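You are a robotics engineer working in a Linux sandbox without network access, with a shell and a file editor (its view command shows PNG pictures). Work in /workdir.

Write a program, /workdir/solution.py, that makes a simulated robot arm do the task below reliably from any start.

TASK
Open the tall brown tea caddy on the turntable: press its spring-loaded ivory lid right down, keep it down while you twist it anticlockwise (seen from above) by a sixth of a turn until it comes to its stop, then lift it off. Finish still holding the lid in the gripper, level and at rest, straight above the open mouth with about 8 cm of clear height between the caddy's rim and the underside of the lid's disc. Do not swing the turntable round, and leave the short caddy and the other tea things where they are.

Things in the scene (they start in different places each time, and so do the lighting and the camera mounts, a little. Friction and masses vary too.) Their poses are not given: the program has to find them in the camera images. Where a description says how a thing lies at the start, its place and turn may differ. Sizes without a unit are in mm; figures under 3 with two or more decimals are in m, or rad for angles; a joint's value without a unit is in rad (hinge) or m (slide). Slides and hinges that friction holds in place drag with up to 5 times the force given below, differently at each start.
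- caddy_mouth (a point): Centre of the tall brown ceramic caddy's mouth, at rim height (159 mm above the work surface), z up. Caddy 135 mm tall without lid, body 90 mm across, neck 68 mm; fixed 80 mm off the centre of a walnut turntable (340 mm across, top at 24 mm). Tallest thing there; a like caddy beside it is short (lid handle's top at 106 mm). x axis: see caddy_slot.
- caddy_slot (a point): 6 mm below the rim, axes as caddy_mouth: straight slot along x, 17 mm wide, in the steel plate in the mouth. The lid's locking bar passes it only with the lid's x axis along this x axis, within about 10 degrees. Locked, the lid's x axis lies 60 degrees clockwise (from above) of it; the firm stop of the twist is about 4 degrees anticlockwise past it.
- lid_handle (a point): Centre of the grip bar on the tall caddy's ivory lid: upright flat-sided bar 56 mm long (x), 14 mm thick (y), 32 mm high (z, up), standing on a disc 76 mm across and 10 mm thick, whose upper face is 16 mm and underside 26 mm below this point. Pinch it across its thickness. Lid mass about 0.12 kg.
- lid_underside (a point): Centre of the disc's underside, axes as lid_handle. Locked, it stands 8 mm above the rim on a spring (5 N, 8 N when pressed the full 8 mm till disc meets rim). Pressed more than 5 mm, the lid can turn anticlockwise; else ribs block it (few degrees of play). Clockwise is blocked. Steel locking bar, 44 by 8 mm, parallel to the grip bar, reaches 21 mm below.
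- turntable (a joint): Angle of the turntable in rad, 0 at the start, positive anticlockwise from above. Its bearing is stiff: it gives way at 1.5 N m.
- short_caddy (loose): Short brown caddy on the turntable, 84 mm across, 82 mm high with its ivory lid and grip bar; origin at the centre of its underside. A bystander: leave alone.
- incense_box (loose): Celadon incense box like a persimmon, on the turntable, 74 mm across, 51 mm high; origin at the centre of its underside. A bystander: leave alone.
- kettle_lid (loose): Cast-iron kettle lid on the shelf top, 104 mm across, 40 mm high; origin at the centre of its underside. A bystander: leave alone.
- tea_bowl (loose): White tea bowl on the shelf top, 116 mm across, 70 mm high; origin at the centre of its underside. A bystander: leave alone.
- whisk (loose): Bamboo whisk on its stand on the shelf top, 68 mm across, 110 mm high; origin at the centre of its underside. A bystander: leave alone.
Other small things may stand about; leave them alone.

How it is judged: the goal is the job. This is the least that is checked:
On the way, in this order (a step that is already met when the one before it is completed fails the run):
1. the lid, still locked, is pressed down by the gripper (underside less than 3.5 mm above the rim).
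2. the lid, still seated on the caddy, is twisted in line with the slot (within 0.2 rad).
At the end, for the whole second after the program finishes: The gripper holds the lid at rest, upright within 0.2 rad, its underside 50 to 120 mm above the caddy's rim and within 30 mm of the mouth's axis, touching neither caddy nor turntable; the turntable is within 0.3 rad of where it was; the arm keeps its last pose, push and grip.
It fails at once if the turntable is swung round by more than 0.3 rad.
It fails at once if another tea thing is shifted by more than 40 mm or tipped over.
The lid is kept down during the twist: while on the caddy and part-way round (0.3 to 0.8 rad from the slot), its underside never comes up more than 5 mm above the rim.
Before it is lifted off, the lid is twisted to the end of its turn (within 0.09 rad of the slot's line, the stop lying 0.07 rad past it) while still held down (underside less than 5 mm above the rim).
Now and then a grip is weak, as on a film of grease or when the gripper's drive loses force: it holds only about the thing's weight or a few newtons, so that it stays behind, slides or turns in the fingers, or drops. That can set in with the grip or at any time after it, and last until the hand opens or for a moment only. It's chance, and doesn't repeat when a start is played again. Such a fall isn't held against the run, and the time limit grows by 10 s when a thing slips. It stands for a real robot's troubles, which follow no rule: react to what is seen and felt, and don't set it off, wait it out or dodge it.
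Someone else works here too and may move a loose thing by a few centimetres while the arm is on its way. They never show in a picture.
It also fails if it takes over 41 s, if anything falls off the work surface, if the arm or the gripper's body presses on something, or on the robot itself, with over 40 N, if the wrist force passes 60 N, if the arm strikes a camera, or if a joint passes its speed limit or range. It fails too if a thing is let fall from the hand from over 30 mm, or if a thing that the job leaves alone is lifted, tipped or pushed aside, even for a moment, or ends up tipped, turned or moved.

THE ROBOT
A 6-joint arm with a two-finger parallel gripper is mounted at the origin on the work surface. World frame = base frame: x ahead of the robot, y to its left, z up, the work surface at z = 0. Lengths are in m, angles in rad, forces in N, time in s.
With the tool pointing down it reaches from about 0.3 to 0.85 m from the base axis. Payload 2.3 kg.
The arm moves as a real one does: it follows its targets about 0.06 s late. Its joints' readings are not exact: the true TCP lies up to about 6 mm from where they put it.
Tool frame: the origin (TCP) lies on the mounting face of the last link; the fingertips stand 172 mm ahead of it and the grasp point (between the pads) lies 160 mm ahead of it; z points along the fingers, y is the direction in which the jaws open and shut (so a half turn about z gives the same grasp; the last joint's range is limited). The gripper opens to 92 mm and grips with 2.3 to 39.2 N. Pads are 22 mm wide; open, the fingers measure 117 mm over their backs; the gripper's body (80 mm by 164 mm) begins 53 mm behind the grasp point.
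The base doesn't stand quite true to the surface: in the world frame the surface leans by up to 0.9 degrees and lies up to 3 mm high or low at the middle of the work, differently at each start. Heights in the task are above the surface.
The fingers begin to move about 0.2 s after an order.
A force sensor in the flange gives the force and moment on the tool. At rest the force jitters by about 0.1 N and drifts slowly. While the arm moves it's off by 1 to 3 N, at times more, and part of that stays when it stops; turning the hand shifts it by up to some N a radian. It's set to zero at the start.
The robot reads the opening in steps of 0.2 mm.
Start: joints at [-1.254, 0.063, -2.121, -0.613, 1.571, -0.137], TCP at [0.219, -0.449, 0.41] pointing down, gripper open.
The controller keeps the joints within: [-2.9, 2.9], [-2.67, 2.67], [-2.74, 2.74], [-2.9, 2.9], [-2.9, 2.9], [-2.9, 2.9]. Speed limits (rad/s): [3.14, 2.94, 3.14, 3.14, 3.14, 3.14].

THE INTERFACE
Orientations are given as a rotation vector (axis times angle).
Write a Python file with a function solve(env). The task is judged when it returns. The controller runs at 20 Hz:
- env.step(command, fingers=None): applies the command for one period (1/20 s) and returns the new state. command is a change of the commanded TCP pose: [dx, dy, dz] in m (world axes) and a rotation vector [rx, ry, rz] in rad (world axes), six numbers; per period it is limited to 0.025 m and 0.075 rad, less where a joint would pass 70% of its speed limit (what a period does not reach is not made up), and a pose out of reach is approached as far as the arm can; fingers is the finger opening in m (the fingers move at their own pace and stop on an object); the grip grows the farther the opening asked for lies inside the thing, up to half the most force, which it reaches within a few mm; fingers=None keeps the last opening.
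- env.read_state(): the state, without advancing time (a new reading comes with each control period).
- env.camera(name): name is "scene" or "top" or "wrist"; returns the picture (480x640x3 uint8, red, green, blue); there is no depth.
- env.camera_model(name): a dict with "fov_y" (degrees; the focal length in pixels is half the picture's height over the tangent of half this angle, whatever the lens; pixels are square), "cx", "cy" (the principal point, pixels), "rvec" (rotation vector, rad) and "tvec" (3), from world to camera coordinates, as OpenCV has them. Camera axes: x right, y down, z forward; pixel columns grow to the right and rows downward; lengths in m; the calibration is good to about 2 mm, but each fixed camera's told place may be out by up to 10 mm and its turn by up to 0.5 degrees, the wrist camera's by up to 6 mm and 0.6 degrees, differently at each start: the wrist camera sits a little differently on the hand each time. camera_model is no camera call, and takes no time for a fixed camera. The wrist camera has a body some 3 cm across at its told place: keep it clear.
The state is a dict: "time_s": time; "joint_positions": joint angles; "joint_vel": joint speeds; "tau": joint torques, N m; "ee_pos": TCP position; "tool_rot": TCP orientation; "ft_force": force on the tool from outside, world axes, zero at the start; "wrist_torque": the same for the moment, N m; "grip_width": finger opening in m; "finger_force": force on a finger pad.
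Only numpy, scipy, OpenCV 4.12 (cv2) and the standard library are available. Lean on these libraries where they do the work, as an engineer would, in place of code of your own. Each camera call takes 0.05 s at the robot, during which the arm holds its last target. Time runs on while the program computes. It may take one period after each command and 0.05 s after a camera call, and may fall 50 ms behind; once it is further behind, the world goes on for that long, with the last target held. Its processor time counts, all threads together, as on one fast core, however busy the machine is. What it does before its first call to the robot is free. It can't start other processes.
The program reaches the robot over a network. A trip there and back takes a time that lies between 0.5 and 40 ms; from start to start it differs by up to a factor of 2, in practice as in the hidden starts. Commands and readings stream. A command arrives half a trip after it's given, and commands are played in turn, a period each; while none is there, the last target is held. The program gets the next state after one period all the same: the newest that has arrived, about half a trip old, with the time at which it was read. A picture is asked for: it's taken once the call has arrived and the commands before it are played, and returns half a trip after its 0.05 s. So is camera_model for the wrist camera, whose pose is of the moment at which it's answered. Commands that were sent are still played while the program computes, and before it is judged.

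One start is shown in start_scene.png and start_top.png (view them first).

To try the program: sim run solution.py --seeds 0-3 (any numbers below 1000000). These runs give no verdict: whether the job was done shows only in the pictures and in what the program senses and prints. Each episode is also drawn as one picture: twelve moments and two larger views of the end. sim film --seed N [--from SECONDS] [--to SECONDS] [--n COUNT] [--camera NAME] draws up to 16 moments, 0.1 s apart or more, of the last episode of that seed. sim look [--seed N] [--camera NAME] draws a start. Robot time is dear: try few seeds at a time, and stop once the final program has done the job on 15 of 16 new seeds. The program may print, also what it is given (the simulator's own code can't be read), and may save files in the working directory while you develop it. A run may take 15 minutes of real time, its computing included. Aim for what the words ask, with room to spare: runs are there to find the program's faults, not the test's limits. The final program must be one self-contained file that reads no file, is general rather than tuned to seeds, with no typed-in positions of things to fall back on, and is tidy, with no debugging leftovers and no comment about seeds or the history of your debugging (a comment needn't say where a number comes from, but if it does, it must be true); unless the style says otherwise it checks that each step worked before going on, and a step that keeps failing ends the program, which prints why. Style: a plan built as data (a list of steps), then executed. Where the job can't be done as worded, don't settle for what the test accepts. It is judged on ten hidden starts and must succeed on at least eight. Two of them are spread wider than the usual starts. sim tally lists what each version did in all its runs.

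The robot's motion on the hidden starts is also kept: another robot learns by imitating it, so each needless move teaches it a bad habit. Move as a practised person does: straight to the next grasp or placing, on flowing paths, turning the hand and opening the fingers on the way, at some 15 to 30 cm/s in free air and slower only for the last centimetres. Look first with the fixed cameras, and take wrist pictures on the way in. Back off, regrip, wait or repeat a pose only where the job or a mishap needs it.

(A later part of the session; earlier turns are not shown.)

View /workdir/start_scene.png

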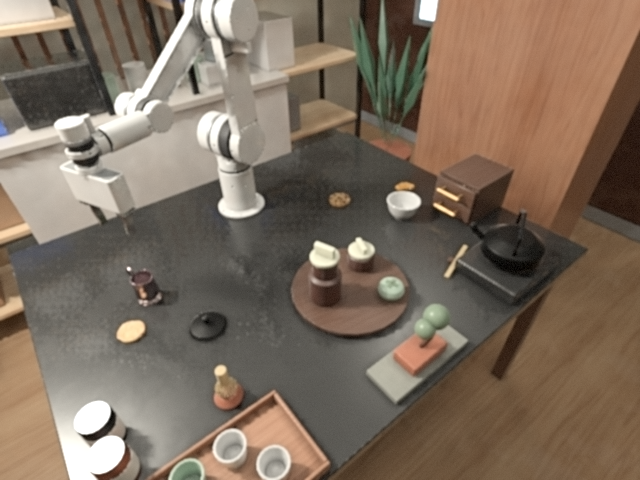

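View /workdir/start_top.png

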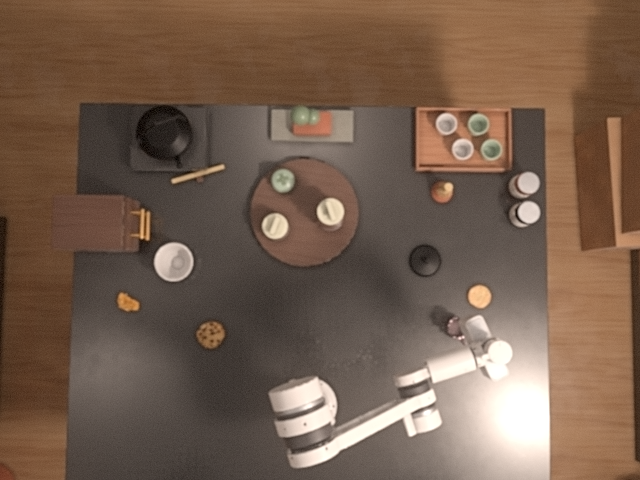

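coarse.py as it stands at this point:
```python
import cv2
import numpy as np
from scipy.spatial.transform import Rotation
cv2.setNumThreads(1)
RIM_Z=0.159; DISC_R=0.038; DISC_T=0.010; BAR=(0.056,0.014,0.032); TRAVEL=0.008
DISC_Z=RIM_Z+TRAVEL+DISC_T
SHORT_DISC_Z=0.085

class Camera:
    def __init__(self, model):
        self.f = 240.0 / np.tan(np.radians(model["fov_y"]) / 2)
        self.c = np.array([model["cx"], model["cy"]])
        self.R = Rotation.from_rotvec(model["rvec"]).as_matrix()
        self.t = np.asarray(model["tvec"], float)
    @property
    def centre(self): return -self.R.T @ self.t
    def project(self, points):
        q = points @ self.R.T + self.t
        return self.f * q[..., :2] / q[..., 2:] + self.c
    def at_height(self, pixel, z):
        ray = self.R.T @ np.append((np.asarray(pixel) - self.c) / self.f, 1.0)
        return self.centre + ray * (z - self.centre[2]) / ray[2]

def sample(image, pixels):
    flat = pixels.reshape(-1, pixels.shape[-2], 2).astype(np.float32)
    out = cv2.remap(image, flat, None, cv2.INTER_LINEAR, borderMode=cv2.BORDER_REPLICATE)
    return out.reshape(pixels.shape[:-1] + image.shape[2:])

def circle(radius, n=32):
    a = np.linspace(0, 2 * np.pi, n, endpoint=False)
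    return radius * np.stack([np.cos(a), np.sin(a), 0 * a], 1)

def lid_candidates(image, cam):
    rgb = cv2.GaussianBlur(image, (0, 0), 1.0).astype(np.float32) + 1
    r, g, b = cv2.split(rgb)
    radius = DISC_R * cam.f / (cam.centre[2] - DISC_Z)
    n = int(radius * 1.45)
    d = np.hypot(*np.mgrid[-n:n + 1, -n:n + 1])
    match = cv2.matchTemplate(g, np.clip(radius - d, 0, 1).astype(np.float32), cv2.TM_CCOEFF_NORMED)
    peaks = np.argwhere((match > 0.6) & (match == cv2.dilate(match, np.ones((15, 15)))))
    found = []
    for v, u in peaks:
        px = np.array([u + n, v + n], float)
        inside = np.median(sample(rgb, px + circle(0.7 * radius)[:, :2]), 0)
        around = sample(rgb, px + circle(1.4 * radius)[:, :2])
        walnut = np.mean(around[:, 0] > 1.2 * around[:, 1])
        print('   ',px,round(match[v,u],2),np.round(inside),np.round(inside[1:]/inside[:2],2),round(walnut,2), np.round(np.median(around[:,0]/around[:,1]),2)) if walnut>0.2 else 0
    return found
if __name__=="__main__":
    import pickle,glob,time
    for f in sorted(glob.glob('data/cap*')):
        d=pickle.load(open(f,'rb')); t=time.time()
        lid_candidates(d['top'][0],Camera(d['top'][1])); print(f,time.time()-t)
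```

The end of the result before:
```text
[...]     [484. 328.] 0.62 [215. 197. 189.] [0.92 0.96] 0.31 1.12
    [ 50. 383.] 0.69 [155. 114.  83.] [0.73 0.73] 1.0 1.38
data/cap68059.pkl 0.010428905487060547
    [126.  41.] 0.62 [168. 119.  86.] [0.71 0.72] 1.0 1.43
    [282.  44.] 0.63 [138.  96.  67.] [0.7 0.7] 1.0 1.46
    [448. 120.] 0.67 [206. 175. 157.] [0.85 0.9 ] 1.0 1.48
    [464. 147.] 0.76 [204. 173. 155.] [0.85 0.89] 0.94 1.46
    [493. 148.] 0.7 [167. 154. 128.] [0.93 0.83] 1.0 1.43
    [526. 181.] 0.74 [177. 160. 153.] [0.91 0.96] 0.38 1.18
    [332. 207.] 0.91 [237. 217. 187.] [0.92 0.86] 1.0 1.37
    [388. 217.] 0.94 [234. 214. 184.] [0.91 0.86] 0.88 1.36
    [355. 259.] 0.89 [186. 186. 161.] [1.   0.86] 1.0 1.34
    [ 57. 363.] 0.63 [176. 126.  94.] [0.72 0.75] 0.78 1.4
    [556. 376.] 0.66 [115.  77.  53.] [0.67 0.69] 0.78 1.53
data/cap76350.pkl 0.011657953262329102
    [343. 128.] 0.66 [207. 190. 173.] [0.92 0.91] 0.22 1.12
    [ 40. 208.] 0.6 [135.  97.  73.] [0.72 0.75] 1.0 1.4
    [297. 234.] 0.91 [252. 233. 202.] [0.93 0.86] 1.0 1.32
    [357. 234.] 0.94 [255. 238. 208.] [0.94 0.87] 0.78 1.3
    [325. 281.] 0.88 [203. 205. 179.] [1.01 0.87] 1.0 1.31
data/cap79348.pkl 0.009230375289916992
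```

```bash
cd /workdir; python3 - <<'E'
s=open('coarse.py').read()
s=s[:s.index('def lid_candidates')]+'''
def lid_candidates(image, cam):
    """Pixels of the top picture at which a pale disc of a lid's size lies on walnut."""
    rgb = cv2.GaussianBlur(image, (0, 0), 1.0).astype(np.float32)
    radius = DISC_R * cam.f / (cam.centre[2] - DISC_Z)
    n = int(radius * 1.45)
    disc = np.clip(radius - np.hypot(*np.mgrid[-n:n + 1, -n:n + 1]), 0, 1).astype(np.float32)
    match = cv2.matchTemplate(rgb[..., 1], disc, cv2.TM_CCOEFF_NORMED)
    found = []
    for v, u in np.argwhere((match > 0.72) & (match == cv2.dilate(match, np.ones((15, 15))))):
        pixel = np.array([u + n, v + n], float)
        r, g, b = np.median(sample(rgb, pixel + circle(0.7 * radius)[:, :2]), 0)
        around = sample(rgb, pixel + circle(1.4 * radius)[:, :2])
        on_walnut = np.mean(around[:, 0] > 1.15 * around[:, 1])
        celadon = g > 0.975 * r and r < 240
        if on_walnut > 0.5 and g > 0.85 * r and not celadon:
            found.append((match[v, u] * on_walnut, pixel))
    return [pixel for _, pixel in sorted(found, key=lambda c: -c[0])[:3]]

def pair_score(image, cam, tall, short):
    """How well the scene picture shows a tall and a short caddy with their lids at these points."""
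    parts = []
    for lid in sorted((tall, short), key=lambda p: -np.linalg.norm((p - cam.centre)[:2])):
        foot = np.array([lid[0], lid[1], TURNTABLE_Z])
        parts += [(np.vstack([foot + circle(DISC_R), lid + circle(DISC_R)]), -1.0),
                  (np.vstack([lid + circle(DISC_R), lid + circle(DISC_R) - [0, 0, DISC_T]]), 1.0)]
    outlines = [(cv2.convexHull(cam.project(p).round().astype(np.int32)), v) for p, v in parts]
    x, y, w, h = cv2.boundingRect(np.vstack([o for o, _ in outlines]))
    template = np.zeros((h, w), np.float32)
    for outline, value in outlines:
        cv2.fillConvexPoly(template, outline - (x, y), value)
    template = np.where(template > 0, 1 / (template > 0).sum(), template / (template < 0).sum()).astype(np.float32)
    slack = 18
    patch = cv2.getRectSubPix(image, (w + 2 * slack, h + 2 * slack), (x + (w - 1) / 2, y + (h - 1) / 2))
    r, g, b = cv2.split(patch.astype(np.float32))
    ivory = g + 3 * (2 * g - r - b)
    return cv2.matchTemplate(ivory, template, cv2.TM_CCORR).max()

def bar_direction(image, cam, centre):
    """Yaw (modulo a half turn) along which the shading of the lid in a picture is most even."""
    yaws = np.radians(np.arange(0, 180, 3))
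    along, across = np.meshgrid(np.linspace(-0.021, 0.021, 15), np.linspace(-0.018, 0.018, 19))
    c, s = np.cos(yaws)[:, None, None], np.sin(yaws)[:, None, None]
    points = centre + np.stack([c * along - s * across, s * along + c * across, 0 * c * along + BAR[2] / 2], -1)
    profile = sample(image.astype(np.float32).sum(2), cam.project(points)).mean(2)
    return yaws[np.argmax(np.abs(np.diff(profile, axis=1)).sum(1))]

def survey(top, top_cam, scene, scene_cam):
    pixels = lid_candidates(top, top_cam)
    options = []
    for a, b in itertools.permutations(pixels, 2):
        tall, short = top_cam.at_height(a, DISC_Z), top_cam.at_height(b, SHORT_DISC_Z)
        if np.linalg.norm((tall - short)[:2]) < 0.3:
            options.append((pair_score(scene, scene_cam, tall, short), tall))
    print(len(pixels),[round(o[0]) for o in options])
    tall = max(options, key=lambda o: o[0])[1]
    return tall, bar_direction(top, top_cam, tall)

if __name__=="__main__":
    import pickle,glob,time
    T=[]
    for f in sorted(glob.glob('data/cap*')):
        d=pickle.load(open(f,'rb')); t=time.time(); tc=Camera(d['top'][1])
        p,y=survey(d['top'][0],tc,d['scene'][0],Camera(d['scene'][1])); print(f,p.round(3),round(np.degrees(y)),time.time()-t)
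        im=cv2.resize(d['top'][0][130:310,220:400],None,fx=2.5,fy=2.5,interpolation=cv2.INTER_CUBIC)
        e=np.array([np.cos(y),np.sin(y),0])
        for a,b in((0.04,0.08),(-0.04,-0.08)):
            q=((tc.project(np.array([p+a*e,p+b*e])+[0,0,.016])-(220,130)+.5)*2.5).astype(int)
            cv2.line(im,q[0],q[1],(0,255,0),1)
        T.append(im)
    cv2.imwrite('t.png',np.vstack([np.hstack(T[i:i+4]) for i in range(0,16,4)])[...,::-1])
'''
s=s.replace('import cv2','import itertools\nimport cv2',1).replace('SHORT_DISC_Z=0.085','SHORT_DISC_Z=0.085; TURNTABLE_Z=0.024')
open('coarse.py','w').write(s)
E
python3 coarse.py
```

View /workdir/t.png

```text
2 [27, 224]
data/cap01143.pkl [0.553 0.049 0.177] 45 0.017243623733520508
2 [51, 230]
data/cap31849.pkl [ 0.434 -0.081  0.177] 156 0.014573335647583008
3 [63, 226]
data/cap34229.pkl [0.664 0.109 0.177] 153 0.013897895812988281
3 [89, 181]
data/cap35521.pkl [0.664 0.075 0.177] 129 0.014361858367919922
2 [19, 215]
data/cap37812.pkl [0.559 0.003 0.177] 66 0.01414346694946289
2 [48, 216]
data/cap40223.pkl [ 0.487 -0.047  0.177] 42 0.013453006744384766
2 [26, 217]
data/cap50249.pkl [ 0.651 -0.025  0.177] 153 0.013845682144165039
3 [36, 177]
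data/cap51327.pkl [0.507 0.036 0.177] 75 0.014529705047607422
2 [36, 230]
data/cap53848.pkl [0.492 0.196 0.177] 33 0.014558553695678711
2 [23, 242]
data/cap58129.pkl [0.524 0.021 0.177] 150 0.014556646347045898
3 [51, 93, 235, 173, 88, 5]
data/cap58782.pkl [0.527 0.009 0.177] 39 0.01705169677734375
2 [31, 253]
data/cap60100.pkl [0.597 0.04  0.177] 138 0.014250516891479492
3 [29, 208]
data/cap61265.pkl [ 0.656 -0.056  0.177] 132 0.013956069946289062
2 [56, 225]
data/cap68059.pkl [0.641 0.061 0.177] 21 0.01468515396118164
3 [35, 171]
data/cap76350.pkl [ 0.583 -0.055  0.177] 174 0.014808177947998047
2 [245, 16]
data/cap79348.pkl [0.526 0.054 0.177] 6 0.013952016830444336
```

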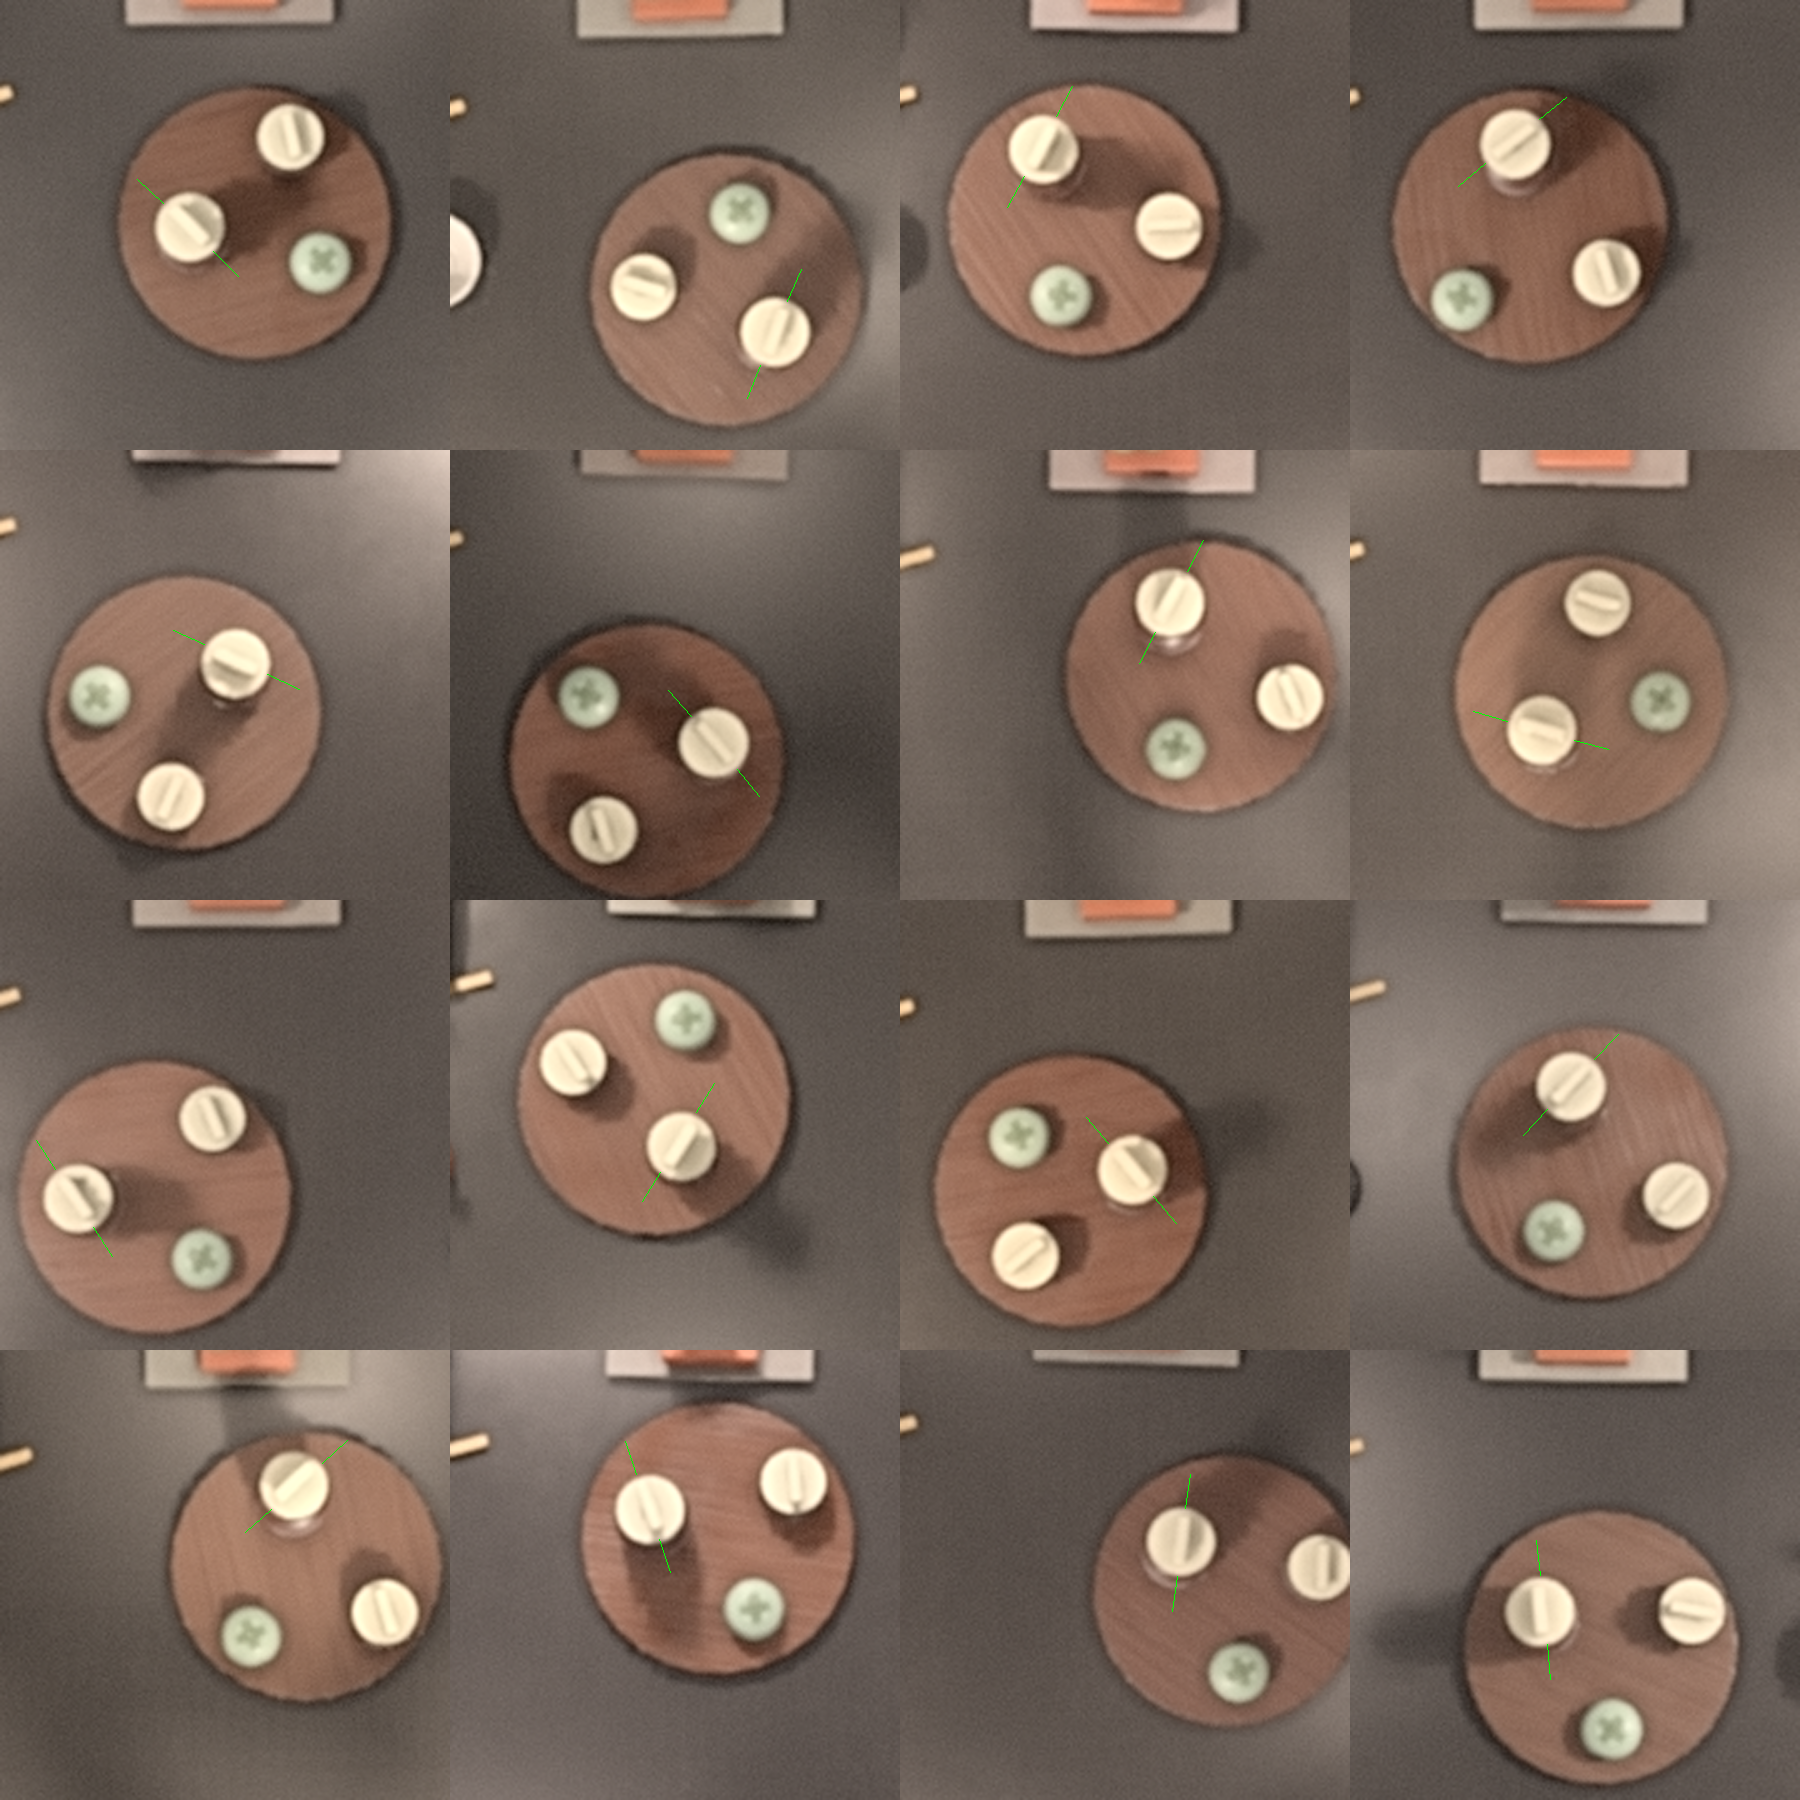

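```bash
cd /workdir; sed -i 's/g > 0.975 \* r and r < 240/g > 0.955 * r and r < 240/' coarse.py; sed '/^if __name__/,$d' coarse.py > ex1.py; cat >> ex1.py <<'E'
import pickle
def down(y): return Rotation.from_euler('z',y)*Rotation.from_euler('x',np.pi)
def solve(env):
    top=env.camera('top'); sc=env.camera('scene'); tm=env.camera_model('top')
    p,y=survey(top,Camera(tm),sc,Camera(env.camera_model('scene')))
    y=(y+0.55+np.pi/2)%np.pi-np.pi/2-0.55
    s=env.read_state(); cp=s['ee_pos'].copy(); cr=Rotation.from_rotvec(s['tool_rot'])
    log=[];pics=[(env.camera('wrist'),env.camera_model('wrist'),env.read_state())]
    def go(tp,tr,n,f):
        nonlocal cp,cr
        dp=tp-cp; dr=(tr*cr.inv()).as_rotvec()
        u=np.linspace(0,1,n+1); u=np.diff(u*u*(3-2*u))
        for k in list(u)+[0]*4:
            log.append((env.step(np.r_[dp*k,dr*k],f),k))
        cp,cr=tp,tr
        pics.append((env.camera('wrist'),env.camera_model('wrist'),env.read_state()))
    go(p+[0,0,0.172+0.11],down(y),50,0.044)
    go(p+[0,0,0.172+0.07],down(y),8,0.044)
    go(p+[0,0,0.172+0.045],down(y),8,0.044)
    n=int(abs(tm['tvec'][2])*1e7)%100000
    pickle.dump((p,y,pics,log),open(f'/workdir/data/ex{n:05d}.pkl','wb'))
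    print(p,y,log[-1],cp)
E
sim run ex1.py --seeds 0-5; cat > v2.py <<'E'
import pickle,glob,cv2,numpy as np
rows=[]
for f in sorted(glob.glob('data/ex*')):
    p,y,pics,log=pickle.load(open(f,'rb'))
    rows.append(np.vstack([cv2.resize(q[0][110:390,170:450],None,fx=1.2,fy=1.2) for q in pics]))
cv2.imwrite('m.png',np.hstack(rows)[...,::-1])
E
python3 v2.py
```

View /workdir/m.png

```text
seed 0: ran (5.77 s)
  peaks (forces smoothed over 0.04 s; joint_speed as a share of its limit): {'wrist_N': 1.04, 'joint_speed': 0.28}
  printed:
    3 [89, 181]
    [0.66434593 0.07502698 0.177     ] -0.890117918517108 ({'time_s': 4.3667, 'joint_positions': array([ 0.0099258 ,  0.50049267, -1.58340296, -0.5101644 ,  1.5695125 ,
            0.90007986]), 'joint_vel': array([-0.00078588, -0.02699369,  0.02176949, -0.00223539,  0.0023459 ,
           -0.00055383]), 'tau': array([ -2.83338234, -31.60405467,  16.34969923,  -4.49771852,
            -0.1517376 ,   0.08003187]), 'ee_pos': array([0.66429634, 0.07483416, 0.39233896]), 'tool_rot': array([ 2.83332562, -1.35148657, -0.00325234]), 'ft_force': array([-2.76551891,  0.30353111, -1.02998807]), 'wrist_torque': array([0.00606249, 0.08321897, 0.01269287]), 'finger_force': 0.0, 'grip_width': 0.044073}, 0) [0.66434593 0.07502698 0.394     ]
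seed 1: ran (5.77 s)
  peaks (forces smoothed over 0.04 s; joint_speed as a share of its limit): {'wrist_N': 1.06, 'joint_speed': 0.19}
  printed:
    2 [51, 230]
    [ 0.434083   -0.08128983  0.177     ] -0.418879020478639 ({'time_s': 4.35, 'joint_positions': array([-0.34036337, -0.06404315, -2.31237738, -0.67703474,  1.57051669,
            0.07854906]), 'joint_vel': array([-0.00090495, -0.0351383 ,  0.01410602, -0.00046135,  0.00067413,
            0.00020773]), 'tau': array([ -2.36013441, -12.9877164 ,  15.21218859,  -4.40675332,
            -0.08754854,   0.21886587]), 'ee_pos': array([ 0.43401353, -0.08126204,  0.39367658]), 'tool_rot': array([ 3.07272338e+00, -6.53181049e-01, -8.40878319e-04]), 'ft_force': array([1.91597944, 3.7864619 , 0.35365812]), 'wrist_torque': array([ 0.04992133, -0.01705109,  0.06301452]), 'finger_force': 0.0, 'grip_width': 0.044073}, 0) [ 0.434083   -0.08128983  0.394     ]
seed 2: ran (5.77 s)
  peaks (forces smoothed over 0.04 s; joint_speed as a share of its limit): {'wrist_N': 1.05, 'joint_speed': 0.3}
  printed:
    3 [63, 226]
    [0.66410766 0.1088765  0.177     ] -0.4712388980384692 ({'time_s': 4.3583, 'joint_positions': array([ 0.06061184,  0.51110162, -1.56639408, -0.50417496,  1.56987391,
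            0.53184778]), 'joint_vel': array([-0.00041086, -0.02888736,  0.02077918, -0.00159609,  0.00472127,
           -0.00044871]), 'tau': array([-2.84133043e+00, -3.20165779e+01,  1.62874268e+01, -4.58044095e+00,
           -2.25756850e-01,  2.24357160e-02]), 'ee_pos': array([0.66406414, 0.10867975, 0.39232324]), 'tool_rot': array([ 3.05321554, -0.73300554, -0.00336791]), 'ft_force': array([-0.03126415,  0.94036476, -0.17977571]), 'wrist_torque': array([-0.00249831, -0.00216673, -0.00682757]), 'finger_force': 0.0, 'grip_width': 0.044073}, 0) [0.66410766 0.1088765  0.394     ]
seed 3: ran (5.67 s)
  peaks (forces smoothed over 0.04 s; joint_speed as a share of its limit): {'wrist_N': 1.07, 'joint_speed': 0.25}
  printed:
    2 [23, 242]
    [0.52375039 0.02055183 0.177     ] -0.5235987755982985 ({'time_s': 4.275, 'joint_positions': array([-0.09169379,  0.15589324, -2.07763118, -0.66219387,  1.56973982,
            0.4320066 ]), 'joint_vel': array([ 0.00113989, -0.02719468,  0.02097997, -0.00201999,  0.00012292,
            0.00311473]), 'tau': array([ -2.41659069, -19.97451921,  14.97471958,  -4.49292862,
            -0.18487284,   0.11664333]), 'ee_pos': array([0.52366739, 0.02038392, 0.39367906]), 'tool_rot': array([ 3.03341110e+00, -8.12964784e-01, -5.45810471e-04]), 'ft_force': array([-0.29808915,  0.18206307, -0.38977043]), 'wrist_torque': array([ 0.0182025 ,  0.00254297, -0.00261528]), 'finger_force': 0.0, 'grip_width': 0.044073}, 0) [0.52375039 0.02055183 0.394     ]
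seed 4: ran (5.78 s)
  peaks (forces smoothed over 0.04 s; joint_speed as a share of its limit): {'wrist_N': 1.03, 'joint_speed': 0.24}
  printed:
    2 [26, 217]
    [ 0.65057641 -0.0254657   0.177     ] -0.4712388980384692 ({'time_s': 4.3667, 'joint_positions': array([-0.14442993,  0.45909512, -1.65051152, -0.53643816,  1.57010306,
            0.32678485]), 'joint_vel': array([-0.00136821, -0.03107881,  0.01914281, -0.00041821,  0.00170874,
           -0.0008742 ]), 'tau': array([ -2.60306904, -30.0363291 ,  16.27540058,  -4.51932805,
            -0.08164467,   0.15798714]), 'ee_pos': array([ 0.65052962, -0.02563056,  0.39236833]), 'tool_rot': array([ 3.05391599, -0.73314008, -0.00361051]), 'ft_force': array([ 2.48368235, -1.27850369, -0.59896515]), 'wrist_torque': array([-0.03258503, -0.08516456,  0.01484102]), 'finger_force': 0.0, 'grip_width': 0.044073}, 0) [ 0.65057641 -0.0254657   0.394     ]
seed 5: ran (5.72 s)
  peaks (forces smoothed over 0.04 s; joint_speed as a share of its limit): {'wrist_N': 1.05, 'joint_speed': 0.27}
  printed:
    2 [27, 224]
    [0.55258154 0.04939939 0.177     ] 0.7853981633974481 ({'time_s': 4.3083, 'joint_positions': array([-0.03429802,  0.23220388, -1.98337243, -0.64177881,  1.57125587,
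           -0.81986004]), 'joint_vel': array([ 0.00089302, -0.03671608,  0.02003454, -0.00044563,  0.00288532,
            0.00427657]), 'tau': array([-2.86887242e+00, -2.26258695e+01,  1.53592203e+01, -4.43138996e+00,
            4.67783306e-02, -2.20350186e-02]), 'ee_pos': array([0.55244033, 0.04940774, 0.39231038]), 'tool_rot': array([-2.90081785, -1.20183536,  0.00398968]), 'ft_force': array([-1.9601855 , -5.60308596,  0.52185357]), 'wrist_torque': array([-0.30514898,  0.08443427,  0.24194459]), 'finger_force': 0.0, 'grip_width': 0.044073}, 0) [0.55258154 0.04939939 0.394     ]
seed 0 drawn, picture: /workdir/pics/film_24_0.png
seed 1 drawn, picture: /workdir/pics/film_24_1.png
seed 2 drawn, picture: /workdir/pics/film_24_2.png
seed 3 drawn, picture: /workdir/pics/film_24_3.png
seed 4 drawn, picture: /workdir/pics/film_24_4.png
seed 5 drawn, picture: /workdir/pics/film_24_5.png
6 run
```

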